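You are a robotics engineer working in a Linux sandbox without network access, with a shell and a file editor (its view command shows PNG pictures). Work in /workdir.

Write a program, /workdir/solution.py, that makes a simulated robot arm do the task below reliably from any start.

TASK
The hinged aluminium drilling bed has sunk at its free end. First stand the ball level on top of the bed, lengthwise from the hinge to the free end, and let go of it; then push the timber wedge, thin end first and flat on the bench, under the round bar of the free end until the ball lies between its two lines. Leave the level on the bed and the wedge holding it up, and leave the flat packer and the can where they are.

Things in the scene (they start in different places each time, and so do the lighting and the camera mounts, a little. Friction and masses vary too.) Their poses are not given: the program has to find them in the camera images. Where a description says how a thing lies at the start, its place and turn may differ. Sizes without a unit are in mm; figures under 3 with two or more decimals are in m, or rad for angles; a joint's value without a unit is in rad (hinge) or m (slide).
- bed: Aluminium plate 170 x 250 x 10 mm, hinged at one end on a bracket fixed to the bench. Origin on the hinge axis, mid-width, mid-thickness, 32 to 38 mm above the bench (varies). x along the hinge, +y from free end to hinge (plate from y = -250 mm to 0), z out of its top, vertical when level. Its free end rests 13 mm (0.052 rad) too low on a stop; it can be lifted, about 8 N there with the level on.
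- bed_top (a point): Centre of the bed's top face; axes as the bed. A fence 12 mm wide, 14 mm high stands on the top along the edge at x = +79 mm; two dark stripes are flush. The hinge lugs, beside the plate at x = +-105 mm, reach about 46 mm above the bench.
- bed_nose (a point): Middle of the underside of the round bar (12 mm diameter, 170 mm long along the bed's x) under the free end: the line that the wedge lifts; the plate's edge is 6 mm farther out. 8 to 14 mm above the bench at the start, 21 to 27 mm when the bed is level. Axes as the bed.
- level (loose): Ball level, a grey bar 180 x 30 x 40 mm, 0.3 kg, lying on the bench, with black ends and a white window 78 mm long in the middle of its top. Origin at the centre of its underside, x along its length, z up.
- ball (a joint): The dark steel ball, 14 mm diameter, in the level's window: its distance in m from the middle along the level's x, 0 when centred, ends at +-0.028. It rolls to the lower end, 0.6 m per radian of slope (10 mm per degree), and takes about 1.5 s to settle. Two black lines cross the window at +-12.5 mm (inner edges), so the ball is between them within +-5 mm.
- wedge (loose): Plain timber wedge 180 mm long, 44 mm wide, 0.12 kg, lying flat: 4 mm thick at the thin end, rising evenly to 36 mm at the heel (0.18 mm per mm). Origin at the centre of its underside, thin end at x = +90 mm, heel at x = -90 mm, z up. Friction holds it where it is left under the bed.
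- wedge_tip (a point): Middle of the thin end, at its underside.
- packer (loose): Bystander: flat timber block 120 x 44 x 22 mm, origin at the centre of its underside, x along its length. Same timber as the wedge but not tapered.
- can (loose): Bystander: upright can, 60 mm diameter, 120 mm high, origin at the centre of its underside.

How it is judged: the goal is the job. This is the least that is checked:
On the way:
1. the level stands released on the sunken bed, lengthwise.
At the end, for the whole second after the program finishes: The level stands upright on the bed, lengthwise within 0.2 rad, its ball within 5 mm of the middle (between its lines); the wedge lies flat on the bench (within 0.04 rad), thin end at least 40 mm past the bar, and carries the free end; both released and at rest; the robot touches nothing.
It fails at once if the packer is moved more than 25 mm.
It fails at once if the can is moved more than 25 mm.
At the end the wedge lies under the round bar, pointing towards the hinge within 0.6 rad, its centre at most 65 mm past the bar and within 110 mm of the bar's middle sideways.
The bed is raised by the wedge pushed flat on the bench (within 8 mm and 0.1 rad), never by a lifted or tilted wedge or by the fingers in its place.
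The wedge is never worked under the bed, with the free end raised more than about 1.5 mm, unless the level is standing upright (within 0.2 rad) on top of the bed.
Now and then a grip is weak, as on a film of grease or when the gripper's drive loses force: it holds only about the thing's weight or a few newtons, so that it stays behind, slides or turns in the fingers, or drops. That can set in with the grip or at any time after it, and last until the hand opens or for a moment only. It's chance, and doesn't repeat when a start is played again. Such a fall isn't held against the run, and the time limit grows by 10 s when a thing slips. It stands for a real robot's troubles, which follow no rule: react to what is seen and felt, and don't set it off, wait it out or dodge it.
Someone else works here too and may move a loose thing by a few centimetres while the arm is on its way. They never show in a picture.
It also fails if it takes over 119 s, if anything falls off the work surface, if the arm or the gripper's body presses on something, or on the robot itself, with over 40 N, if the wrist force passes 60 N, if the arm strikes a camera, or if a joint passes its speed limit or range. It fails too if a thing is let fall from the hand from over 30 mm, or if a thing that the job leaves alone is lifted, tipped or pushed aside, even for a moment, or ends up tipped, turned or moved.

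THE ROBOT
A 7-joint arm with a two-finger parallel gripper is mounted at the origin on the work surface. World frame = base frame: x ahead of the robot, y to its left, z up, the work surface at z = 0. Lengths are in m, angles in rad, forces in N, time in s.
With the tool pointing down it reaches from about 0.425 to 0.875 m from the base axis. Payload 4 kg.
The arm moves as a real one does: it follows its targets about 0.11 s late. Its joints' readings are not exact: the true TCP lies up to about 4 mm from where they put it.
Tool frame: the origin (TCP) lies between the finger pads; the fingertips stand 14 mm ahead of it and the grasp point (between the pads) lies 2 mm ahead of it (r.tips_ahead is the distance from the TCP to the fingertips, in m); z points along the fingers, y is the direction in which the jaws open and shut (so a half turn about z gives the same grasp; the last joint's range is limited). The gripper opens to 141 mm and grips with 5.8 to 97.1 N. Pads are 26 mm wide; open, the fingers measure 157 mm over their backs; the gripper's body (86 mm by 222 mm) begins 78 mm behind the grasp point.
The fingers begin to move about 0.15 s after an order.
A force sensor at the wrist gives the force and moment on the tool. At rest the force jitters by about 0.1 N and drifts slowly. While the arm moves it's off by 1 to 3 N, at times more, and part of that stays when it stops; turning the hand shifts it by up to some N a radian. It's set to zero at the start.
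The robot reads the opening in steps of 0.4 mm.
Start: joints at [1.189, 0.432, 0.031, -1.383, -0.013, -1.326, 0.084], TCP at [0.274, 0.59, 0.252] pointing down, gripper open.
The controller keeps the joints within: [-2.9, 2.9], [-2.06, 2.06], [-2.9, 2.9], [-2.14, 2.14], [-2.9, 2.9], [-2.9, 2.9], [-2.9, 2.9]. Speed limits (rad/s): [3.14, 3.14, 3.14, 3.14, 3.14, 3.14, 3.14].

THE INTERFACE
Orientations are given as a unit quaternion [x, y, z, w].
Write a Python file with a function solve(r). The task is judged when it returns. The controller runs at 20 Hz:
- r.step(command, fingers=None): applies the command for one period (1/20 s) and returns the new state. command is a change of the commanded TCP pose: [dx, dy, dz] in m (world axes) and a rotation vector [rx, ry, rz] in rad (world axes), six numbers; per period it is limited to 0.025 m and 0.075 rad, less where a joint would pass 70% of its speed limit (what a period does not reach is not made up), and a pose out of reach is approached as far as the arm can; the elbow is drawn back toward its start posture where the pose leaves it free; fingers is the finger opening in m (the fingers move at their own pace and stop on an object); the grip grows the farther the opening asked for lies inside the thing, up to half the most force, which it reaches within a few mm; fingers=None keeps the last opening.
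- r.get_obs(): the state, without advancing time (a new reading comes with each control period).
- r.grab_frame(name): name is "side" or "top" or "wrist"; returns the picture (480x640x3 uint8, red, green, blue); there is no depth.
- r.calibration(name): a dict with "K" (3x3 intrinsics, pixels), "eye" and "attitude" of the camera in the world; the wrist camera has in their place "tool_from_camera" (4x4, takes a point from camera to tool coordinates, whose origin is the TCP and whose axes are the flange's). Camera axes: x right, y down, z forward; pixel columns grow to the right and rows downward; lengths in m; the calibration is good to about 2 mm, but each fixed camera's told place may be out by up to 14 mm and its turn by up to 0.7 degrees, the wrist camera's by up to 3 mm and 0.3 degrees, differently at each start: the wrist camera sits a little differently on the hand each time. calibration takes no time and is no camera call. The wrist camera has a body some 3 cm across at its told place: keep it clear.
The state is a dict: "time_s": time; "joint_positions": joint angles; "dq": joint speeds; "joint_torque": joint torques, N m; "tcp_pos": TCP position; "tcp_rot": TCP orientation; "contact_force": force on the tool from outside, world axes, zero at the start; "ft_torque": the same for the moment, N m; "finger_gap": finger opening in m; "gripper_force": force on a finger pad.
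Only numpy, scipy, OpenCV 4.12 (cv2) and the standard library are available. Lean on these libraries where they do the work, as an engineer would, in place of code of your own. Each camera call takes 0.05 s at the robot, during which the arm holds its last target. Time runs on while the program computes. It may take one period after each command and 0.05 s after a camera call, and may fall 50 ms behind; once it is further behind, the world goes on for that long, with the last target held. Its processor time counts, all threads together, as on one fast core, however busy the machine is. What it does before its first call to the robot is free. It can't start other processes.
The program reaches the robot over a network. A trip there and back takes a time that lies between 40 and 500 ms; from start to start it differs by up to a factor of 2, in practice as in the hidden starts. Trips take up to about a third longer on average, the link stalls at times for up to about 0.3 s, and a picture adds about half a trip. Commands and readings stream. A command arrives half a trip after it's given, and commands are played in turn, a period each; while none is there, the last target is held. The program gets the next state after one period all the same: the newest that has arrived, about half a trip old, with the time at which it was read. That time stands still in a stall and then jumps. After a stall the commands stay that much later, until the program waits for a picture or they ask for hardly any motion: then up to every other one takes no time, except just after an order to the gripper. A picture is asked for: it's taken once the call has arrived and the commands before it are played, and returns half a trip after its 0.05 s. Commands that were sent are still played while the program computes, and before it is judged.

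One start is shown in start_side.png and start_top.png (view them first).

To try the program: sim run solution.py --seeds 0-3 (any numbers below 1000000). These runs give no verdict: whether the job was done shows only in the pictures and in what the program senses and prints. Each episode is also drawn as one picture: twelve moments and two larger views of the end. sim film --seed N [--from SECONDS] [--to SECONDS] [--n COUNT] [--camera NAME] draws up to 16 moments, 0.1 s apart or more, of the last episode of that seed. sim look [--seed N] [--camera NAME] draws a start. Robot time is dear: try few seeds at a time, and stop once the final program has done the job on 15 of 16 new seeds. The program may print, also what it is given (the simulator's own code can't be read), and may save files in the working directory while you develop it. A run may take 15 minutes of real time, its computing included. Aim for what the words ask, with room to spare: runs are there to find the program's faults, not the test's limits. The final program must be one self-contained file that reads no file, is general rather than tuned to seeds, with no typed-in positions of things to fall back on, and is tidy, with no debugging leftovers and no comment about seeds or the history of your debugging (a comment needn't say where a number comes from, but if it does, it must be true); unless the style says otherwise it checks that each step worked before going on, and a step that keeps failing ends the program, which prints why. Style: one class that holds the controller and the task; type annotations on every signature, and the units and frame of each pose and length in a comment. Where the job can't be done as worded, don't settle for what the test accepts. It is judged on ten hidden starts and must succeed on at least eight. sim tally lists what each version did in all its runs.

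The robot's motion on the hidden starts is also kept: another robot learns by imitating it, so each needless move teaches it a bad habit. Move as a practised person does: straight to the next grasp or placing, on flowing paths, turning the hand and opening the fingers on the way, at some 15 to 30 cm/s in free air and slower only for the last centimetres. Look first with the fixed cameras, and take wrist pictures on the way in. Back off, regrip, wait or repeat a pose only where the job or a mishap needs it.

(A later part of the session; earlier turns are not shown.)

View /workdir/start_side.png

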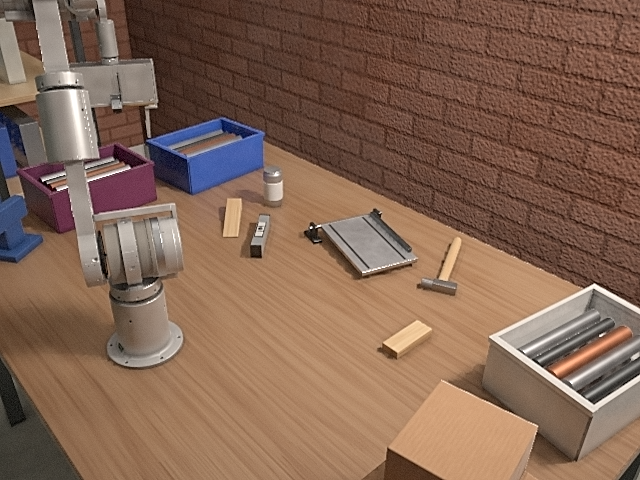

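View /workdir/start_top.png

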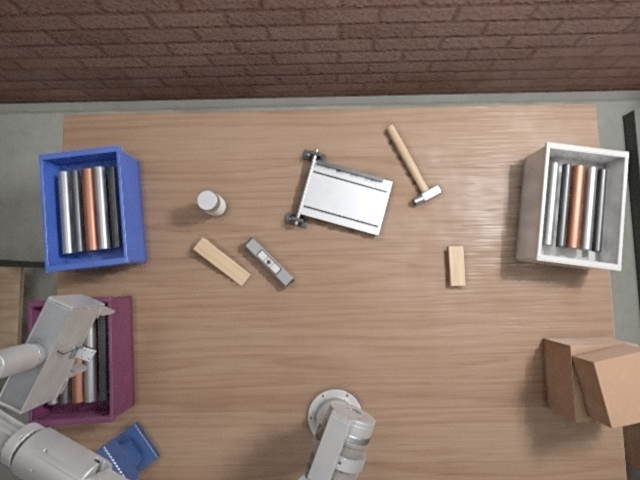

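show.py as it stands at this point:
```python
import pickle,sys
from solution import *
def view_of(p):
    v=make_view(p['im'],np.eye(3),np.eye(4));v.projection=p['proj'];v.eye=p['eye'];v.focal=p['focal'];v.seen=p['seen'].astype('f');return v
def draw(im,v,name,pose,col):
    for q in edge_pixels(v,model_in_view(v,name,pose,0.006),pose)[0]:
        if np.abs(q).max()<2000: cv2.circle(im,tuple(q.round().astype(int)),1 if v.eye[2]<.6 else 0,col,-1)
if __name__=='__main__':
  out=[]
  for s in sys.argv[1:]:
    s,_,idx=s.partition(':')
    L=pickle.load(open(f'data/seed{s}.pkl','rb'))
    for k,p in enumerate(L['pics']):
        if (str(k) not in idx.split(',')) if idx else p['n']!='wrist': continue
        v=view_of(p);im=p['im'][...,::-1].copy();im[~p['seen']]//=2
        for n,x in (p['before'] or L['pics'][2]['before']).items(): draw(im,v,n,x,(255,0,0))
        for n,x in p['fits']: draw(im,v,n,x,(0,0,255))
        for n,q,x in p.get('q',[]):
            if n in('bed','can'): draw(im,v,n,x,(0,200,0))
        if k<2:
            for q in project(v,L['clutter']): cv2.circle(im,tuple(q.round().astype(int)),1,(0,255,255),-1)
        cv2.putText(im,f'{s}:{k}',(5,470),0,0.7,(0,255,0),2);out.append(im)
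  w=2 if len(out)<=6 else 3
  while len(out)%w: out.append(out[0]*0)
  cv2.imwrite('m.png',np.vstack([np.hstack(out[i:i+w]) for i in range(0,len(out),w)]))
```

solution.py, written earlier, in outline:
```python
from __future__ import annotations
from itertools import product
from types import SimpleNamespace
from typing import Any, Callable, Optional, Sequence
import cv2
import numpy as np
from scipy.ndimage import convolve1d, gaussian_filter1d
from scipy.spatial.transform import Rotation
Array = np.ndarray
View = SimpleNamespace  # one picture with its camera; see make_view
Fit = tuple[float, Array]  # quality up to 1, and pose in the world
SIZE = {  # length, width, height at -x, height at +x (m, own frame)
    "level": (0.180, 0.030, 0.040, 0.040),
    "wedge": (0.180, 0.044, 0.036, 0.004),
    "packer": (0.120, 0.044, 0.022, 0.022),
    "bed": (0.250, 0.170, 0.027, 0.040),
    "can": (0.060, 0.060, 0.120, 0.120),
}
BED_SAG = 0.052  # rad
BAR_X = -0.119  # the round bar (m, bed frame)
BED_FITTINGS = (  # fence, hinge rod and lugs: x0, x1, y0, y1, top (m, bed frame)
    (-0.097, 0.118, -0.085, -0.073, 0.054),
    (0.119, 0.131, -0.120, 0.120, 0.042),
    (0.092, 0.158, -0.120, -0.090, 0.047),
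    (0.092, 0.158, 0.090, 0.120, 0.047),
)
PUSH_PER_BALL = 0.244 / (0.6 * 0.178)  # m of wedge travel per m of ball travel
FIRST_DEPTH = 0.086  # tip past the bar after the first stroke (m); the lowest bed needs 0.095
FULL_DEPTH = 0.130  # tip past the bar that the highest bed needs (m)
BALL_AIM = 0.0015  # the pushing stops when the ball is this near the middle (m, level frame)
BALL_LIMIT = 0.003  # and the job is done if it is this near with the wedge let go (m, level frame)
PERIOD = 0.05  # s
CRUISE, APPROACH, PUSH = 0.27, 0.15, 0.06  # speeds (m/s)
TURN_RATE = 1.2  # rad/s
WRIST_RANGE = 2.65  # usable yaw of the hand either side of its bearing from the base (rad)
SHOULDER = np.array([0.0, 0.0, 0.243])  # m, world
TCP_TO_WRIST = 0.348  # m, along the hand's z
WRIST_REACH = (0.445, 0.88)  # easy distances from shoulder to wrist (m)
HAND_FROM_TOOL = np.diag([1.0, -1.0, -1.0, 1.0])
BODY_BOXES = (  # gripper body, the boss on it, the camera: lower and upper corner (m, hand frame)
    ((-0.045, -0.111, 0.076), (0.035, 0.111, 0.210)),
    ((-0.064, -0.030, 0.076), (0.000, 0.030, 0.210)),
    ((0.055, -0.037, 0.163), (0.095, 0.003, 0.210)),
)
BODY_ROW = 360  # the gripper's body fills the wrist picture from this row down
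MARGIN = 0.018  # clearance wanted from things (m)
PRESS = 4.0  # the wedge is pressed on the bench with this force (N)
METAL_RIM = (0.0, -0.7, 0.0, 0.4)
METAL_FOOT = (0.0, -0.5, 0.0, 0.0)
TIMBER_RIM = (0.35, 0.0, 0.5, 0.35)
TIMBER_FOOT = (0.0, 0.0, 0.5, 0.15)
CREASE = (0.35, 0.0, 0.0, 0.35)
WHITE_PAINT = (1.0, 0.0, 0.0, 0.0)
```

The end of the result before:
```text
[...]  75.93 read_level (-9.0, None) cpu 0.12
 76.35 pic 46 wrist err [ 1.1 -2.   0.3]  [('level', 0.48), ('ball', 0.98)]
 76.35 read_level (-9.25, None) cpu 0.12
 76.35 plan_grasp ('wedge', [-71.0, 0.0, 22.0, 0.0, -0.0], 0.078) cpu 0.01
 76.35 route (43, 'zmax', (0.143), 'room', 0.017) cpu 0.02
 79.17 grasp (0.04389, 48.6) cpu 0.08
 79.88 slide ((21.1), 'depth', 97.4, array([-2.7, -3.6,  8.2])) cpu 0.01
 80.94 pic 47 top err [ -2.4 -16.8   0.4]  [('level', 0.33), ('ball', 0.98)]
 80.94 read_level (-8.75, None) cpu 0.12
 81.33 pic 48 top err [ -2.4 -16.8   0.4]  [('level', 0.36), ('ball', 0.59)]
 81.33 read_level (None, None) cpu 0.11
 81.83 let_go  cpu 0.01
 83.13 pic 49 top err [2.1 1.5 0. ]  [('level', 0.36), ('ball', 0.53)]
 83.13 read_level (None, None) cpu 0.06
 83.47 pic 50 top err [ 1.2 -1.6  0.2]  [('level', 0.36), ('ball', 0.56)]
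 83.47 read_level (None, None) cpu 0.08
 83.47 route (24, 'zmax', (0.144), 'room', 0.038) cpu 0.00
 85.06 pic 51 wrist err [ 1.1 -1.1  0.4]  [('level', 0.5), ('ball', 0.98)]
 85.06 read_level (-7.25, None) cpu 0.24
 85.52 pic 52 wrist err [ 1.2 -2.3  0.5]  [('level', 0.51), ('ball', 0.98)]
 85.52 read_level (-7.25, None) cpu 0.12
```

```bash
cd /workdir; python3 show.py 0:0,1,2,3,4,6,5,17,21; python3 - <<'E'
import pickle,numpy as np
np.set_printoptions(precision=1,suppress=True,linewidth=200)
L=pickle.load(open('data/seed0.pkl','rb'))
for l in L['steps']:
    if 8<l['time_s']<10.4 or 37.5<l['time_s']<43.6: print(f"{l['time_s']:.2f}",l['phase'],l['cmd'][:3]*1000,l['tcp_pos']*1000,l['contact_force'],round(l['finger_gap']*1000,1))
E
```

View /workdir/m.png

```text
8.04 touch_down [624.2 -25.9  84.9] [623.8 -27.3  85.6] [ 0.2  0.2 -2.7] 29.6
8.09 touch_down [624.5 -25.9  84.4] [623.9 -27.4  85.5] [ 0.   0.2 -2.5] 29.6
8.14 touch_down [625.  -25.8  83.2] [624.1 -27.4  85.5] [ 0.1 -0.  -2.6] 29.6
8.18 touch_down [625.8 -25.6  81.2] [624.4 -27.5  85.4] [ 0.3  0.2 -2.7] 29.6
8.23 touch_down [626.8 -25.5  78.5] [624.7 -27.4  85.4] [ 0.3  0.1 -2.4] 29.6
8.29 touch_down [627.6 -25.3  75.3] [624.9 -27.4  85.4] [ 0.3  0.  -2.6] 29.6
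8.34 touch_down [628.2 -25.2  71.9] [625.3 -27.5  85.1] [-0.1 -0.2 -1.8] 29.6
8.40 touch_down [628.4 -25.2  68.5] [626.  -27.3  84.2] [-0.  -0.2 -1.7] 29.6
8.44 touch_down [628.4 -25.2  65.6] [626.7 -27.2  83. ] [-0.4 -0.3 -2.1] 29.6
8.48 touch_down [628.4 -25.2  63.4] [627.5 -27.   81.4] [-0.1 -0.2 -1.8] 29.6
8.53 touch_down [628.4 -25.2  62.1] [628.6 -26.9  79.4] [-0.   0.8 -2.8] 29.6
8.57 touch_down [628.4 -25.2  61.5] [630.  -26.9  76.8] [ 0.3 -0.1 -3.3] 29.6
8.65 touch_down [628.4 -25.2  61.4] [632.  -26.8  72.6] [ 0.8 -1.3 -3. ] 29.6
8.69 touch_down [628.4 -25.2  61.4] [632.4 -26.9  70. ] [ 0.7 -0.2 -2.8] 29.6
8.73 touch_down [628.4 -25.2  61.4] [632.  -26.9  67.6] [ 1.4  0.2 -2.6] 29.6
8.80 touch_down [628.4 -25.2  61.4] [630.8 -26.8  64.5] [ 0.3  0.2 -3.5] 29.6
8.85 touch_down [628.4 -25.2  61.4] [630.5 -26.9  63.2] [-0.2  0.3 -3.4] 29.6
8.86 touch_down [628.4 -25.2  60.9] [630.5 -26.9  63. ] [-0.1  0.1 -3.5] 29.6
8.91 touch_down [628.4 -25.2  60.4] [630.4 -27.   62.5] [ 0.2 -0.2 -2.7] 29.6
8.98 touch_down [628.4 -25.2  59.9] [630.3 -26.8  62.1] [ 0.1 -0.2 -2.2] 29.6
9.04 touch_down [628.4 -25.2  59.4] [630.2 -26.6  61.9] [ 0.1 -0.1 -2.4] 29.6
9.09 touch_down [628.4 -25.2  59.1] [630.  -26.5  61.8] [-0.1 -0.2 -2.4] 29.6
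9.15 touch_down [628.4 -25.2  59. ] [630.  -26.4  61.6] [ 0.3  0.  -2.5] 29.6
9.20 touch_down [628.4 -25.2  58.8] [629.9 -26.5  61.3] [ 0.2 -0.1 -2.4] 29.6
9.24 touch_down [628.4 -25.2  58.5] [630.  -26.5  61. ] [ 0.3  0.1 -2.6] 29.6
9.28 touch_down [628.4 -25.2  58.2] [629.9 -26.6  60.6] [ 0.3  0.1 -2.3] 29.6
9.31 touch_down [628.4 -25.2  57.8] [629.9 -26.5  60.3] [ 0.2 -0.3 -2.7] 29.6
9.36 touch_down [628.4 -25.2  57.5] [629.8 -26.6  59.9] [ 0.4  0.3 -2.6] 29.6
9.43 touch_down [628.4 -25.2  57.1] [629.8 -26.6  59.5] [ 0.3  0.1 -2.5] 29.6
9.45 touch_down [628.4 -25.2  56.7] [629.7 -26.7  59.4] [ 0.3  0.1 -2.5] 29.6
9.53 touch_down [628.4 -25.2  56.6] [629.8 -26.7  59.1] [ 0.4  0.1 -2.7] 29.6
9.59 touch_down [628.4 -25.2  56.3] [629.8 -26.7  58.6] [ 0.6 -0.1 -2.4] 29.6
9.63 touch_down [628.4 -25.2  55.8] [629.8 -26.7  58.3] [ 0.6 -0.1 -2.5] 29.6
9.70 touch_down [628.4 -25.2  55.5] [629.7 -26.8  57.9] [ 0.3 -0.1 -2.6] 29.6
9.75 touch_down [628.4 -25.2  55.1] [629.7 -26.8  57.6] [-0.3  0.1  1.6] 29.6
9.77 touch_down [628.4 -25.2  56.9] [629.8 -26.8  57.6] [ 0.1  0.1 -1.5] 29.6
9.82 let_go [628.4 -25.2  56.9] [629.9 -26.8  57.5] [-0.4  0.2  0.7] 29.6
9.90 let_go [628.4 -25.2  56.9] [629.9 -26.8  57.5] [-1.7  0.2  4.7] 29.6
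9.93 let_go [628.4 -25.2  56.9] [629.9 -26.8  57.5] [-2.2  0.2  6.3] 29.6
9.97 let_go [628.4 -25.2  56.9] [630.  -26.8  57.5] [-2.8  0.2  8.5] 29.6
10.04 let_go [628.4 -25.2  56.9] [630.  -26.9  57.5] [-2.8  0.2  9. ] 29.6
10.09 let_go [628.4 -25.2  56.9] [630.  -26.8  57.5] [-2.9  0.1  9.4] 29.6
10.15 let_go [628.4 -25.2  56.9] [630.1 -26.9  57.5] [-2.9  0.2  9.6] 29.6
10.18 let_go [628.4 -25.2  56.9] [630.3 -26.8  57.3] [ 0.6 -0.1  1. ] 30.8
10.25 let_go [628.4 -25.2  56.9] [630.2 -26.6  57. ] [-0.6  0.   0.8] 37.7
10.34  [628.4 -25.2  57. ] [630.1 -26.6  56.8] [ 0.2 -0.1 -0. ] 49.7
37.54 touch_down [ 571.8 -343.1   57.5] [ 573.2 -344.    57.8] [-1.5 -0.2 -1.7] 43.9
37.59 touch_down [ 571.8 -343.1   56.9] [ 573.1 -344.2   57.9] [-1.5  0.1 -1.7] 43.9
37.63 touch_down [ 571.8 -343.1   55.6] [ 573.1 -344.3   57.9] [-1.6 -0.  -1.7] 43.9
37.68 touch_down [ 571.8 -343.1   53.3] [ 573.  -344.6   57.9] [-1.7  0.1 -1.6] 43.9
37.75 touch_down [ 571.8 -343.1   50.4] [ 573.  -344.7   57.9] [-1.6 -0.  -1.5] 43.9
37.79 touch_down [ 571.8 -343.1   46.9] [ 573.  -344.8   57.9] [-1.8  0.1 -1.3] 43.9
37.85 touch_down [ 571.8 -343.1   43.4] [ 573.2 -344.8   57.7] [-1.9  0.1 -1.3] 43.9
37.88 touch_down [ 571.8 -343.1   39.8] [ 573.2 -345.    57.6] [-2.1  0.1 -1.2] 43.9
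37.92 touch_down [ 571.8 -343.1   36.3] [ 573.4 -345.1   57.3] [-1.7 -0.1 -1.3] 43.9
37.98 touch_down [ 571.8 -343.1   32.8] [ 573.9 -345.4   56.4] [-1.4  0.1 -0.2] 43.9
38.04 touch_down [ 571.8 -343.1   29.9] [ 574.4 -345.7   52.9] [-1.8  0.4 -0.8] 43.9
38.10 touch_down [ 571.8 -343.1   27.6] [ 574.3 -345.5   48.6] [-1.3 -0.1 -0.4] 43.9
38.14 touch_down [ 571.8 -343.1   26.3] [ 574.  -345.3   45.4] [-2.3  0.8 -1.1] 43.9
38.19 touch_down [ 571.8 -343.1   25.7] [ 573.8 -345.2   41.4] [-1.7  0.1 -0.8] 43.9
38.24 touch_down [ 571.8 -343.1   25.6] [ 573.5 -345.1   37.5] [-2.  -0.5 -0.9] 43.9
38.27 touch_down [ 571.8 -343.1   25.6] [ 573.4 -344.9   35.6] [-1.8  0.7 -2.5] 43.9
38.32 touch_down [ 571.8 -343.1   25.6] [ 573.2 -344.8   32.5] [-1.6  0.7 -1.4] 43.9
38.40 touch_down [ 571.8 -343.1   25.6] [ 573.1 -344.7   28.7] [-1.7 -0.1 -1.6] 43.9
38.44 touch_down [ 571.8 -343.1   25.6] [ 573.  -344.8   27.5] [-1.3 -0.  -1.6] 43.9
38.49 touch_down [ 571.8 -343.1   25.1] [ 572.9 -344.9   26.6] [-1.7  0.4 -1.7] 43.9
38.54 touch_down [ 571.8 -343.1   24.6] [ 572.8 -345.1   26.2] [-1.6  0.2 -1.6] 43.9
38.59 touch_down [ 571.8 -343.1   24.1] [ 572.9 -345.2   26.2] [-1.6  0.2 -1.6] 43.9
38.65 touch_down [ 571.8 -343.1   23.6] [ 572.8 -345.3   26.2] [-1.6  0.4 -1.7] 43.9
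38.67 touch_down [ 571.8 -343.1   23.4] [ 572.9 -345.3   26.1] [-1.7  0.4 -1.6] 43.9
38.73 touch_down [ 571.8 -343.1   23.3] [ 572.9 -345.4   26. ] [-1.7  0.5 -1.4] 43.9
38.79 touch_down [ 571.8 -343.1   23.2] [ 573.  -345.4   25.7] [-1.3  0.  -1.4] 43.9
38.83 touch_down [ 571.8 -343.1   22.9] [ 573.  -345.3   25.2] [-1.8  0.5 -1.3] 43.9
38.88 touch_down [ 571.8 -343.1   22.4] [ 573.  -345.1   24.7] [-1.9  0.  -1.5] 43.9
38.93 touch_down [ 571.8 -343.1   21.9] [ 572.8 -345.    24.3] [-3.2 -0.   0.1] 43.9
38.99 touch_down [ 571.8 -343.1   21.5] [ 572.6 -344.8   24. ] [-2.   0.2 -0.9] 43.9
39.05 touch_down [ 571.8 -343.1   21.2] [ 572.8 -344.8   23.8] [-1.7  0.3 -0.8] 43.9
39.09 touch_down [ 571.8 -343.1   21. ] [ 572.9 -344.8   23.7] [-1.8  0.5 -0.8] 43.9
39.12 touch_down [ 571.8 -343.1   20.9] [ 573.  -344.8   23.6] [-1.8  0.4 -0.9] 43.9
39.16 touch_down [ 571.8 -343.1   20.8] [ 573.  -344.8   23.3] [-2.   0.8  1.2] 43.9
39.23 touch_down [ 571.8 -343.1   20.5] [ 573.1 -344.9   23.1] [-2.6  0.9  1.3] 43.9
39.28 touch_down [ 571.8 -343.1   20.3] [ 573.1 -345.    22.5] [-2.2  0.4  1.2] 43.9
39.33 touch_down [ 571.8 -343.1   19.8] [ 573.1 -345.    22.1] [-2.2  0.7  1.4] 43.9
39.39 touch_down [ 571.8 -343.1   19.3] [ 573.  -345.1   21.8] [-2.   0.5  1.4] 43.9
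39.42 touch_down [ 571.8 -343.1   19. ] [ 573.1 -345.    21.7] [-2.1  0.3  1.3] 43.9
39.49 touch_down [ 571.8 -343.1   18.9] [ 573.1 -345.1   21.4] [-2.1  0.3  1.3] 43.9
39.54 touch_down [ 571.8 -343.1   18.6] [ 573.1 -345.    21.1] [-1.9  0.6  4. ] 43.9
39.58 touch_down [ 571.8 -343.1   20.4] [ 573.1 -345.1   21.1] [-2.5  0.9  4.9] 43.9
39.65 slide [ 571.8 -343.    20.5] [ 573.1 -345.1   21.1] [-3.   1.8  8.1] 43.9
39.69 slide [ 571.9 -342.6   20.5] [ 573.1 -345.1   21.1] [-3.3  1.5  9.3] 43.9
39.74 slide [ 572.  -341.5   20.5] [ 573.1 -345.    21.1] [-3.5  2.  10.3] 43.9
39.79 slide [ 572.3 -339.6   20.6] [ 573.1 -345.1   21.1] [-3.7  2.1 11. ] 43.9
39.84 slide [ 572.7 -337.2   20.6] [ 573.1 -345.    21. ] [-3.6  2.1 10.8] 43.9
39.89 slide [ 573.1 -334.4   20.7] [ 573.1 -345.    21.1] [-3.6  1.9 10.7] 43.9
39.94 slide [ 573.5 -331.5   20.7] [ 573.1 -345.1   21.1] [-3.5  1.5 10.1] 43.9
40.00 slide [ 573.9 -328.6   20.8] [ 573.1 -345.1   21.1] [-2.7  1.2 10.3] 43.9
40.05 slide [ 574.3 -325.7   20.8] [ 573.1 -345.1   21.1] [-2.1  0.8 12.7] 43.9
40.08 slide [ 574.7 -322.8   20.9] [ 573.1 -345.    21.1] [-2.1  0.5 14.9] 43.9
40.12 slide [ 575.1 -319.9   21. ] [ 573. -345.   21.] [-1.1 -0.4 15. ] 43.9
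40.20 slide [ 575.6 -317.    21. ] [ 573.1 -344.9   21.1] [-2.6 -6.1 14. ] 43.9
40.24 slide [ 576.  -314.1   21.1] [ 573.2 -344.3   21.2] [-0.9 -4.7 10.6] 43.9
40.29 slide [ 576.4 -311.2   21.1] [ 572.6 -343.    21.1] [-1.2 -3.5 10.8] 43.9
40.33 slide [ 576.8 -308.3   21.2] [ 572.3 -341.2   21.1] [-1.7 -4.1 11. ] 43.9
40.36 slide [ 577.2 -305.4   21.2] [ 572.3 -339.8   21.1] [-1.8 -4.2 11.8] 43.9
40.40 slide [ 577.6 -302.5   21.3] [ 572.7 -337.3   21.1] [-2.4 -3.6 11.9] 43.9
40.48 slide [ 578.1 -299.6   21.4] [ 573.3 -332.3   21.1] [-1.2 -4.2 11.5] 43.9
40.52 slide [ 578.5 -296.7   21.4] [ 573.6 -329.8   21.1] [-1.6 -4.  11.6] 43.9
40.57 slide [ 578.9 -293.8   21.5] [ 573.8 -327.2   21. ] [-1.9 -3.8 10.8] 43.9
40.62 slide [ 579.3 -290.9   21.5] [ 574.1 -323.7   21.1] [-2.  -3.6 10.5] 43.9
40.68 slide [ 579.7 -288.    21.6] [ 574.5 -320.2   21.1] [-1.5 -4.5 10.6] 43.9
40.73 slide [ 580.1 -285.1   21.6] [ 574.9 -317.3   21. ] [-2.3 -3.9 10.8] 43.9
40.79 slide [ 580.5 -282.1   21.7] [ 575.4 -313.8   21.1] [-2.3 -3.6 10.3] 43.9
40.84 slide [ 581.  -279.2   21.7] [ 575.9 -310.9   21.1] [-2.6 -3.4 10.5] 43.9
40.90 slide [ 581.4 -276.3   21.7] [ 576.4 -307.4   21.1] [-2.1 -3.3 10.1] 43.9
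40.92 slide [ 581.8 -273.4   21.8] [ 576.7 -305.9   21.1] [-2.2 -3.4  9.6] 43.9
41.00 slide [ 582.2 -270.5   21.8] [ 577.3 -301.3   21. ] [-2.5 -3.5  9.7] 43.9
41.03 slide [ 582.6 -267.6   21.9] [ 577.6 -299.4   21.1] [-2.4 -3.1  9.6] 43.9
41.07 slide [ 583.  -264.7   21.9] [ 577.9 -297.4   21.1] [-2.4 -3.5  9.7] 43.9
41.14 slide [ 583.5 -261.8   22. ] [ 578.2 -295.    21.1] [-3.4 -8.5  6.7] 43.9
41.17 slide [ 583.9 -258.9   22. ] [ 578.1 -294.6   21.1] [ -3.  -10.3   6.4] 43.9
41.24 slide [ 584.3 -256.    22. ] [ 577.9 -291.8   21.1] [ -3.9 -10.6   6.9] 43.9
41.29 slide [ 584.7 -253.1   22. ] [ 578.  -289.3   21.1] [ -4.3 -10.3   7.1] 43.9
41.34 slide [ 585.1 -250.2   22.1] [ 578.3 -286.7   21.1] [-4.5 -9.9  6.8] 43.9
41.39 slide [ 585.5 -247.3   22.1] [ 578.6 -284.    21.1] [ -4.2 -10.    6.8] 43.9
41.44 slide [ 586.  -244.4   22.1] [ 579.  -281.1   21.1] [ -4.7 -10.4   5.8] 43.9
41.48 slide [ 586.4 -241.6   22.1] [ 579.3 -278.8   21.1] [-4.6 -9.4  6. ] 43.9
41.51 slide [ 586.7 -239.2   22.2] [ 579.5 -277.4   21.1] [ -5.1 -10.    6.2] 43.9
41.57 slide [ 587.  -237.4   22.2] [ 580.  -274.    21.1] [ -4.6 -10.6   6.8] 43.9
41.62 slide [ 587.1 -236.3   22.2] [ 580.4 -270.7   21.1] [ -4.8 -10.2   6.1] 43.9
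41.69 slide [ 587.2 -235.8   22.2] [ 580.9 -266.8   21.1] [ -4.9 -10.4   5.7] 43.9
41.73 slide [ 587.2 -235.7   22.2] [ 581.2 -264.4   21.1] [ -4.7 -10.    6.2] 43.9
41.79  [ 587.2 -235.7   22.2] [ 581.7 -261.1   21.1] [-5.3 -9.4  6.3] 43.9
41.84  [ 587.2 -235.7   22.2] [ 582.1 -258.6   21.2] [-5.2 -9.6  5.9] 43.9
41.88  [ 587.2 -235.7   22.2] [ 582.3 -256.7   21.1] [-4.9 -8.8  6.4] 43.9
41.92  [ 587.2 -235.7   22.2] [ 582.5 -255.2   21.1] [-4.2 -9.   6.4] 43.9
41.99  [ 587.2 -235.7   22.2] [ 582.9 -253.8   21.1] [-4.2 -8.   6. ] 43.9
42.03  [ 587.2 -235.7   22.2] [ 583.  -253.3   21.2] [-4.3 -8.1  6. ] 43.9
42.10  [ 587.2 -235.7   22.2] [ 583.  -253.1   21.1] [-4.3 -8.1  6. ] 43.9
42.15  [ 587.2 -235.7   22.2] [ 583.  -253.    21.1] [-4.3 -8.   6. ] 43.9
42.20  [ 587.2 -235.7   22.2] [ 583.  -253.1   21.1] [-4.2 -7.9  5.8] 43.9
42.24  [ 587.2 -235.7   22.2] [ 583.  -253.    21.1] [-4.  -8.   5.8] 43.9
42.29  [ 587.2 -235.7   22.2] [ 583.  -253.    21.1] [-4.1 -8.   5.9] 43.9
42.34  [ 587.2 -235.7   22.2] [ 583.1 -252.9   21.1] [-4.1 -8.   5.8] 43.9
42.39  [ 587.2 -235.7   22.2] [ 583.  -252.9   21.1] [-4.1 -7.9  5.7] 43.9
42.44  [ 587.2 -235.7   22.2] [ 583.  -252.8   21.1] [-4.2 -8.   5.8] 43.9
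43.12 let_go [ 587.2 -235.7   22.2] [ 583.  -252.7   21.1] [-4.1 -7.8  5.4] 43.9
43.17 let_go [ 587.2 -235.7   22.2] [ 583.  -252.7   21.1] [-4.  -7.8  5.3] 43.9
43.23 let_go [ 587.2 -235.7   22.2] [ 583.  -252.7   21.1] [-4.  -7.8  5.4] 43.9
43.27 let_go [ 587.2 -235.7   22.2] [ 583.  -252.7   21.1] [-4.1 -7.7  5.3] 43.9
43.29 let_go [ 587.2 -235.7   22.2] [ 583.1 -252.7   21.1] [-4.  -7.8  5.3] 43.9
43.34 let_go [ 587.2 -235.7   22.2] [ 583.1 -252.7   21.2] [-4.1 -7.8  5.3] 43.9
43.42 let_go [ 587.2 -235.7   22.2] [ 583.4 -250.9   20.6] [-2.6 -3.7  0.4] 45.4
43.46 let_go [ 587.2 -235.7   22.2] [ 584.4 -245.8   19.7] [-2.5 -2.2 -0.9] 49.7
43.51  [ 587.2 -235.7   22.3] [ 585.7 -240.7   19.4] [-2.4  0.8  0. ] 55.8
43.57  [ 587.2 -235.7   22.8] [ 588.2 -236.    19.4] [ 0.   4.1 -0.8] 63.9
43.58  [ 587.2 -235.7   24. ] [ 588.4 -235.8   19.5] [-0.4  3.  -0.7] 64.7
```

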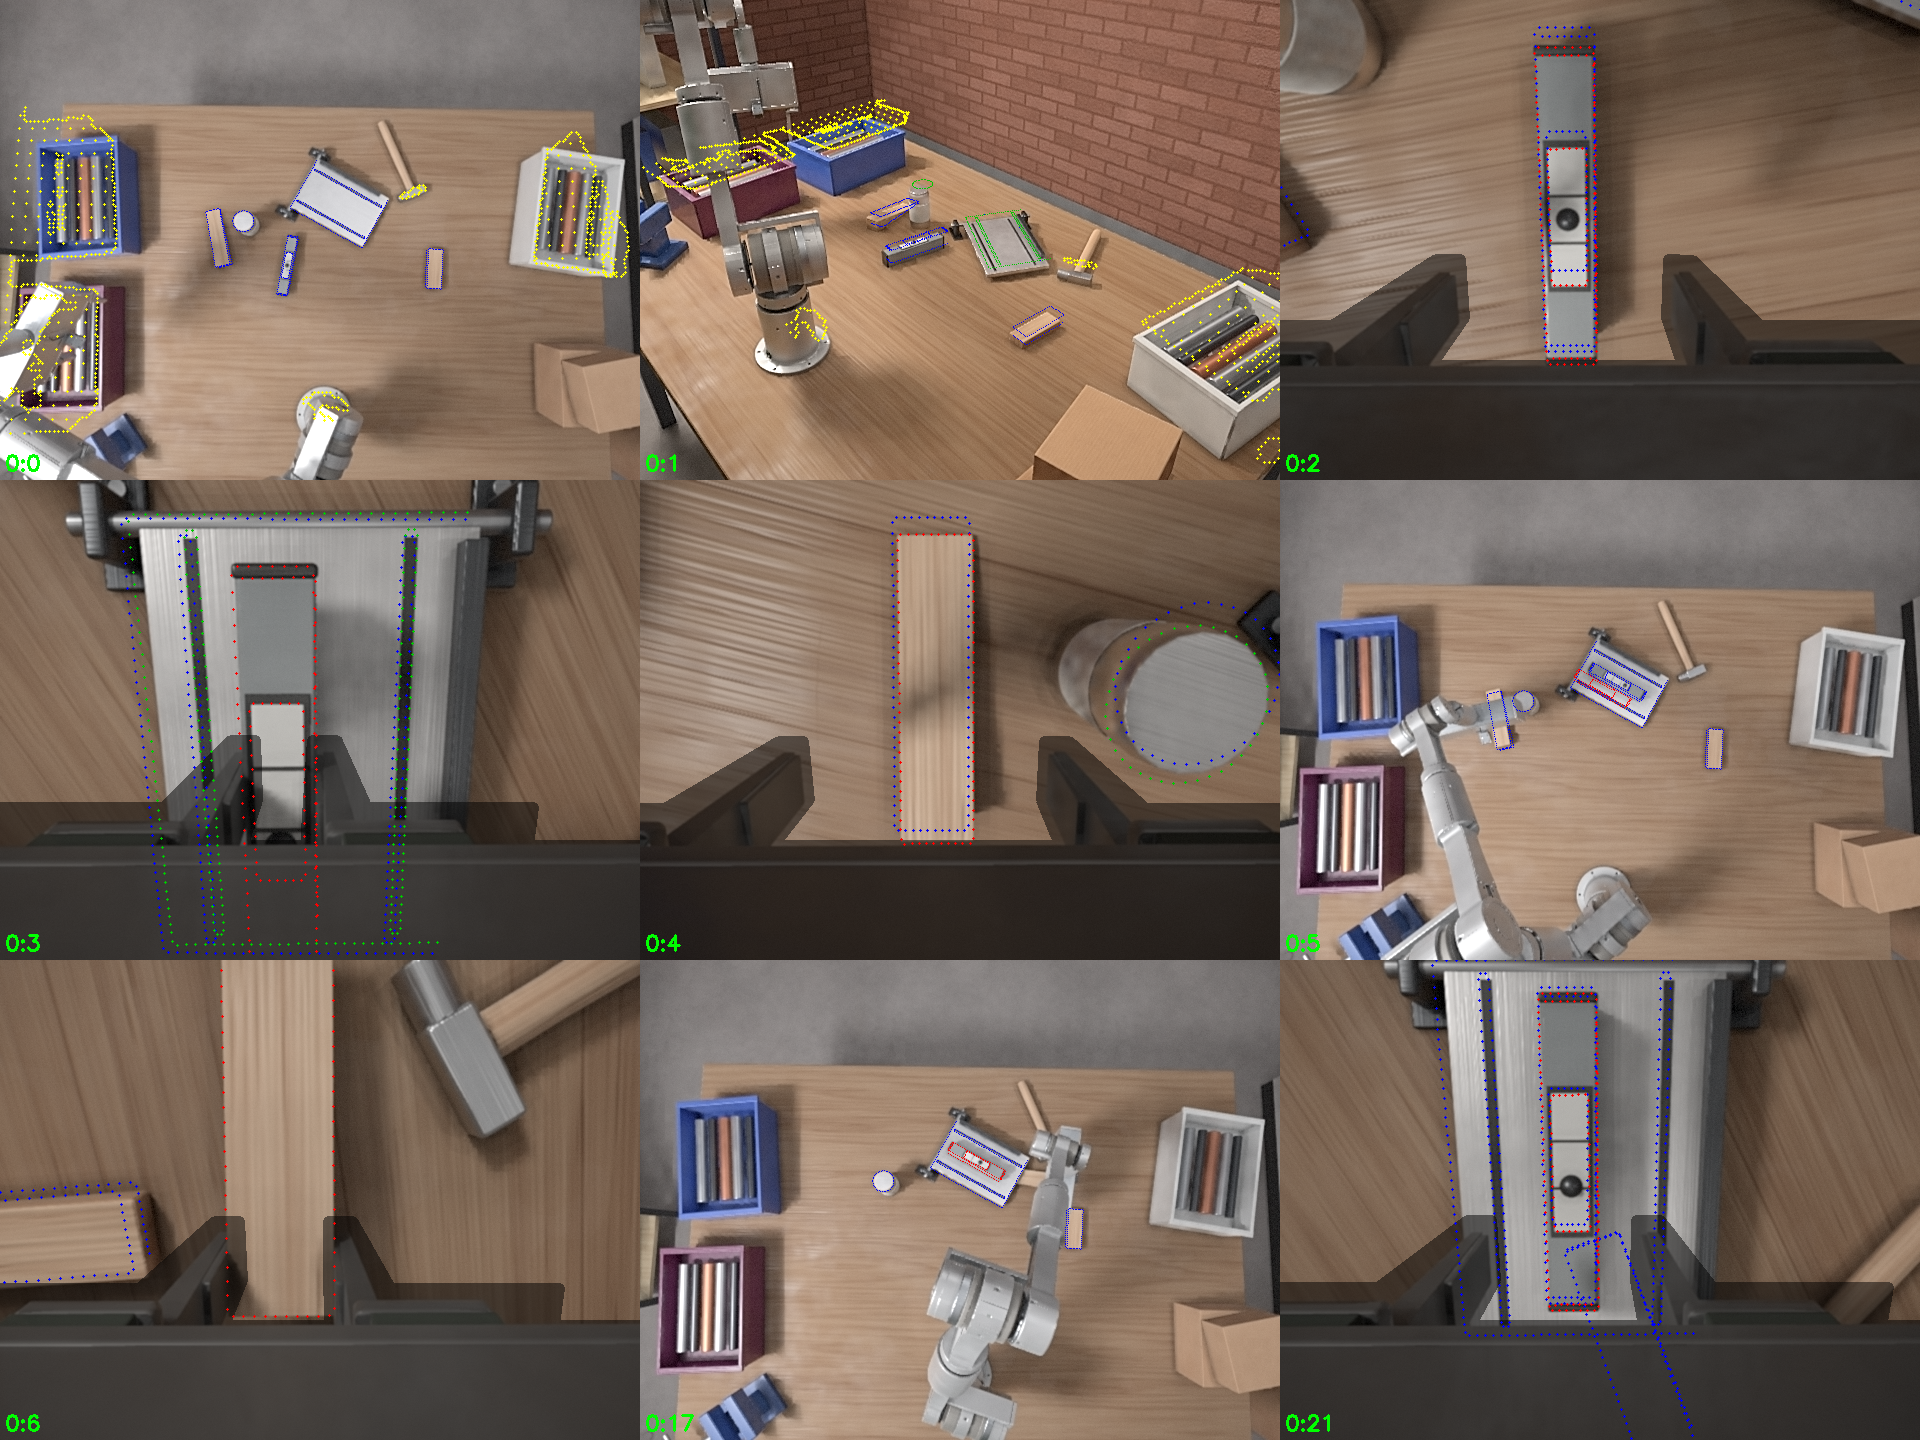

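```bash
cd /workdir; python3 - <<'E'
import pickle,numpy as np
from solution import *
from show import view_of
np.set_printoptions(precision=1,suppress=True,linewidth=200)
L=pickle.load(open('data/seed0.pkl','rb'))
for i,l in enumerate(L['steps']):
    if (38.5<l['time_s']<44.2 or 53.4<l['time_s']<57) and i%3==0:
        h=pose_from_quat(l['tcp_pos'],l['tcp_rot'])@HAND_FROM_TOOL;e=relative(hand_of(l['cmd']),h)
        print(f"{l['time_s']:.2f}",l['phase'],e[:3,3]*1000,Rotation.from_matrix(e[:3,:3]).as_rotvec()*1000,l['contact_force']@h[:3,:3],l['ft_torque']@h[:3,:3]*10,l['joint_positions']*1000)
cv2.imwrite('m.png',np.vstack([np.hstack([cv2.resize(L['pics'][k]['im'][165:245,290:400,::-1],None,fx=6,fy=6,interpolation=cv2.INTER_CUBIC) for k in ks]) for ks in((5,17),(24,49))]))
c=np.hstack([cv2.resize(L['pics'][0]['im'][130:290,480:640,::-1],None,fx=4,fy=4),cv2.resize(L['pics'][1]['im'][270:430,480:640,::-1],None,fx=4,fy=4)]);cv2.imwrite('m2.png',c)
E
```

View /workdir/m.png

View /workdir/m2.png

```text
38.59 touch_down [-2.  -1.4  2.1] [-5.3  2.2  0.9] [-0.1  1.6 -1.6] [0.6 0.8 0.1] [ -478.1   659.5    12.6 -1576.5   -12.5  -899.4 -1889.8]
38.73 touch_down [-2.1 -1.4  2.7] [-5.4  2.4  0.7] [ 0.2  1.7 -1.4] [ 0.7  0.7 -0. ] [ -478.1   659.8    12.4 -1576.4   -12.5  -898.9 -1889.7]
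38.88 touch_down [-1.8 -1.5  2.3] [-5.3  2.3  1. ] [-0.2  1.9 -1.5] [0.6 0.6 0.1] [ -477.6   661.4    12.3 -1577.2   -12.4  -896.8 -1889.7]
39.05 touch_down [-1.6 -1.2  2.6] [-4.3  2.  -1.7] [ 0.1  1.7 -0.8] [ 0.9  0.  -0. ] [ -477.3   662.5    12.2 -1577.7   -12.5  -896.2 -1886.6]
39.16 touch_down [-1.5 -1.4  2.6] [-4.7  2.2 -0. ] [0.5 2.1 1.2] [ 2.  -0.8 -0. ] [ -477.    663.1    12.2 -1577.9   -12.5  -894.9 -1888.1]
39.33 touch_down [-1.7 -1.5  2.4] [-5.1  2.7  0.3] [0.4 2.2 1.4] [ 2.2 -0.3 -0.1] [ -476.8   664.7    11.6 -1578.5   -12.6  -892.3 -1888.5]
39.49 touch_down [-1.8 -1.5  2.4] [-5.2  2.7  0.8] [0.  2.1 1.3] [ 1.9 -0.2 -0.1] [ -476.8   665.6    11.6 -1578.9   -12.6  -890.8 -1889.1]
39.65 slide [-1.8 -1.5  0.6] [-5.   2.7  1.3] [1.3 3.2 8.1] [ 5.9 -2.9 -0.5] [ -476.6   666.1    11.5 -1578.9   -12.6  -890.5 -1889.5]
39.79 slide [-5.3 -1.5  0.5] [-4.8  3.1  1.4] [ 1.5  3.9 11.1] [ 8.1 -3.7 -0.4] [ -476.1   666.2    11.  -1578.8   -12.7  -890.5 -1889.5]
39.94 slide [-13.5  -1.6   0.3] [-4.8  3.3  1.5] [ 0.9  3.6 10.1] [ 7.3 -2.1 -0.5] [ -475.8   666.2    10.7 -1578.8   -12.7  -890.5 -1889.4]
40.08 slide [-22.3  -1.5   0.1] [-5.4  4.   1.4] [ 0.1  2.1 14.9] [ 3.7 -1.5 -0.1] [ -475.2   665.9    10.1 -1579.6   -12.9  -889.2 -1889. ]
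40.24 slide [-30.3  -1.5   0. ] [-8.8 12.7  2.8] [-4.9  0.1 10.5] [-0.4  0.   0.1] [ -466.6   662.9     4.5 -1586.9   -17.8  -878.9 -1883.1]
40.36 slide [-34.8  -0.1  -0.2] [-7.  14.7 -4. ] [-4.7  1.1 11.7] [2.6 0.3 0.1] [ -457.1   659.7     0.5 -1594.2   -18.   -876.  -1869.8]
40.52 slide [-33.5   0.1  -0.4] [-5.8 14.3  1.3] [-4.4  1.  11.6] [ 2.4 -0.4  0.2] [ -441.8   654.6    -0.5 -1604.1   -17.4  -872.7 -1860.8]
40.68 slide [-32.7   0.6  -0.6] [-4.2 13.6  1.2] [-4.8  0.8 10.5] [ 2.1 -0.2  0.3] [ -427.3   649.9    -1.7 -1613.3   -16.4  -870.1 -1847.8]
40.84 slide [-32.    0.6  -0.7] [-4.1 13.4  1.2] [-3.9  2.1 10.4] [ 2.  -0.1  0.1] [ -412.7   645.4    -2.9 -1621.9   -15.4  -866.3 -1834.6]
41.00 slide [-31.2   0.5  -0.8] [-4.  12.6  0.9] [-4.   1.9  9.6] [1.9 0.1 0.3] [ -397.9   641.1    -3.9 -1630.3   -13.9  -862.8 -1821.3]
41.14 slide [-33.6   0.5  -1. ] [-4.8 14.9  0.7] [-9.   2.2  6.6] [ 5.1 10.8  0.9] [ -385.5   637.6    -6.3 -1637.4   -14.9  -857.9 -1810. ]
41.29 slide [-36.8   1.5  -1.1] [-4.3 17.2 -2.8] [-10.9   2.7   6.9] [ 4.6 14.6  0.9] [ -373.8   634.1    -9.8 -1644.9   -15.4  -854.  -1797.2]
41.44 slide [-37.4   1.7  -1.1] [-3.9 17.6 -3. ] [-11.    3.1   5.6] [ 4.4 14.3  1. ] [ -360.2   630.5   -11.  -1651.9   -15.4  -851.1 -1784.4]
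41.57 slide [-37.3   1.7  -1.1] [-3.6 17.9 -3. ] [-11.3   3.    6.6] [ 4.1 13.9  0.8] [ -348.5   627.7   -11.8 -1657.4   -15.3  -848.9 -1773.4]
41.73 slide [-29.2   1.8  -1.2] [-2.6 18.1 -2.6] [-10.7   3.2   6. ] [ 3.5 13.4  0.5] [ -332.6   624.1   -12.8 -1664.4   -15.3  -846.7 -1758.7]
41.88  [-21.5   1.8  -1.1] [-1.7 17.6 -1.8] [-9.5  3.6  6.3] [ 3.1 11.6  0.2] [ -320.5   621.5   -13.1 -1669.2   -14.8  -845.7 -1748. ]
42.03  [-18.1   1.7  -1.1] [-1.6 16.7 -1.3] [-8.8  3.1  5.9] [ 2.7 10.5  0.1] [ -315.6   620.6   -13.2 -1670.7   -13.7  -845.4 -1744.3]
42.20  [-17.8   1.7  -1.2] [-1.5 16.7 -1.5] [-8.5  3.   5.6] [ 2.5 10.3  0.3] [ -314.8   620.6   -13.7 -1670.8   -13.3  -845.4 -1744.1]
42.34  [-17.6   1.7  -1.1] [-1.6 16.5 -1.7] [-8.6  2.9  5.6] [ 2.3 10.1  0.3] [ -314.4   620.6   -13.9 -1670.8   -12.8  -845.3 -1744. ]
43.12 let_go [-17.5   1.8  -1.1] [-1.6 16.3 -2.3] [-8.4  2.9  5.3] [2.2 9.9 0.1] [ -313.6   620.7   -14.9 -1670.8   -11.9  -845.3 -1744. ]
43.27 let_go [-17.4   1.8  -1.2] [-1.6 16.3 -2.3] [-8.3  2.9  5.1] [2.2 9.9 0.1] [ -313.6   620.7   -14.9 -1670.8   -11.8  -845.3 -1744. ]
43.42 let_go [-15.6   1.6  -1.7] [-2.4 12.3 -4.7] [-4.1  2.1  0.3] [1.3 3.7 0.7] [ -313.2   620.9   -14.5 -1671.2    -6.8  -844.6 -1744.2]
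43.57  [-0.2 -1.  -3.4] [-1.6  1.4 10.1] [ 4.1  0.5 -0.8] [-0.1 -4.   0.1] [ -300.5   620.6    -5.6 -1672.4     0.5  -846.5 -1743.9]
43.70  [-0.9 -1.9 -9.4] [-5.3  2.2  6.5] [0.1 1.7 0.1] [ 0.8 -0.3  0.1] [ -301.3   618.9    -5.7 -1672.4     0.3  -844.4 -1741. ]
43.88  [ -1.7  -0.8 -26.1] [-4.3  2.   3. ] [-0.4  1.1 -0.2] [ 0.5 -0.1  0. ] [ -302.8   615.     -5.7 -1672.5     0.3  -849.2 -1739.1]
44.01  [ -1.7   1.9 -42.7] [1.3 1.  1.6] [-0.2  2.2 -0.8] [ 0.9 -0.1  0.2] [ -303.5   604.6    -5.7 -1670.3     0.4  -867.5 -1738.4]
44.17  [ -2.3  -1.4 -44.9] [-6.5  2.2  0.9] [ 1.2  0.8 -0.6] [-0.  -0.4  0.1] [ -303.7   589.2    -5.6 -1660.6     0.4  -884.8 -1737.9]
53.44 grasp [ 0.8 -2.3  2.6] [-5.  1.  6.] [0. 2. 0.] [ 0.7 -0.2  0.1] [ -340.5   613.5    13.  -1667.8    -9.9  -855.2 -1768.4]
53.55 grasp [ 1.5 -2.5  0.8] [-5.   1.   7.4] [-0.3  1.6 -0.2] [ 0.8 -0.2  0.1] [ -339.2   615.8    12.9 -1668.8    -9.9  -851.9 -1768.5]
53.74 grasp [ 0.5 -1.9  0.5] [-4.7  1.7  5.8] [-0.   2.1  0.6] [ 4.1 -0.7  0.1] [ -339.1   616.2    10.8 -1669.2    -9.3  -851.3 -1768.8]
53.88 slide [-1.2 -1.9  0.6] [-4.8  1.3  5.1] [1.6 1.3 2.1] [ 3.  -4.   0.5] [ -338.7   616.3     9.8 -1669.1    -8.   -851.2 -1769.5]
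54.02 slide [-8.  -1.8  0.6] [-5.   0.8  4.3] [3.  1.4 3.9] [ 3.1 -6.4  1. ] [ -338.6   616.4     9.  -1669.     -6.6  -851.1 -1770. ]
54.18 slide [-16.5  -1.8   0.6] [-5.3  2.1  3.5] [0.6 1.7 3.2] [ 4.1 -2.5  1.5] [ -336.3   616.5     6.6 -1669.3    -6.4  -850.2 -1769.1]
54.33 slide [-24.2  -1.2   0.5] [-5.6  4.6 -3. ] [-0.5  1.5 14. ] [ 5.5 -1.6  3.9] [ -332.8   615.9     3.3 -1671.5    -7.1  -847.9 -1761.2]
54.48 slide [-27.4  -0.9   0.3] [-6.9 13.9 -8.3] [-5.6  0.7 11.2] [3.1 2.6 1.9] [ -321.8   615.     -5.3 -1675.5   -12.5  -841.6 -1748.3]
54.62  [-24.8  -0.1   0.2] [ -7.5  18.2 -14.1] [-11.6   1.4  10.4] [ 5.6 15.9  0. ] [ -312.2   613.1   -10.1 -1680.7   -14.5  -837.2 -1735.6]
54.75  [-21.4   0.4   0.3] [ -6.3  18.1 -15.9] [-10.    2.7  10. ] [ 4.1 14.  -0. ] [ -306.4   611.9   -10.8 -1683.    -14.2  -837.4 -1728.7]
54.94  [-20.6   0.4   0.2] [ -6.1  18.6 -16.1] [-9.8  2.1  9.4] [ 3.4 12.6 -0.1] [ -304.3   611.8   -11.7 -1683.6   -14.2  -837.2 -1727.1]
55.06  [-20.6   0.4   0.2] [ -6.1  18.8 -16.1] [-9.6  2.3  8.8] [ 3.2 12.1 -0.1] [ -303.8   611.7   -12.2 -1683.6   -14.1  -837.  -1727.1]
55.21  [-20.6   0.4   0.2] [ -6.3  19.  -16. ] [-9.6  1.9  8.2] [ 3.5 12.1  0.1] [ -303.3   611.8   -12.7 -1683.6   -13.9  -836.8 -1727.3]
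56.02 let_go [-20.3   0.5   0.2] [ -6.3  18.7 -16.8] [-9.4  2.   7.8] [ 3.8 11.7 -0.1] [ -302.2   611.8   -14.  -1683.7   -12.5  -836.7 -1727.3]
56.17 let_go [-20.3   0.5   0.2] [ -6.3  18.7 -16.7] [-9.2  2.   7.7] [ 3.8 11.4  0. ] [ -302.1   611.8   -14.  -1683.6   -12.5  -836.8 -1727.4]
56.33  [-6.3  0.3 -2.5] [-2.2  4.4 -8.9] [ 0.3  1.1 -1.4] [ 0.4 -0.4  0. ] [ -292.8   612.1    -6.5 -1686.3    -0.3  -840.2 -1727.9]
56.48  [-2.  -2.  -9.6] [-5.8  2.9  0.3] [-0.5  1.6  0.3] [0.5 0.1 0.1] [ -288.2   611.9    -4.3 -1686.3     0.8  -837.2 -1731.4]
56.61  [ -2.3  -1.1 -27.5] [-4.3  2.5  0.1] [-0.   1.4 -0.2] [ 0.6 -0.1  0. ] [ -288.9   609.9    -4.3 -1686.3     0.9  -840.7 -1732. ]
56.77  [ -1.9   1.8 -43.8] [0.9 1.4 0.1] [-0.9  1.  -0.1] [ 0.7 -0.2  0.2] [ -289.2   598.4    -4.3 -1684.8     1.1  -859.1 -1732.5]
56.89  [ -2.1   1.3 -44.4] [ 0.4  1.2 -0.3] [ 0.2  1.9 -0.3] [ 0.6 -0.1  0. ] [ -289.5   580.5    -4.3 -1674.8     1.4  -886.4 -1732.6]
```

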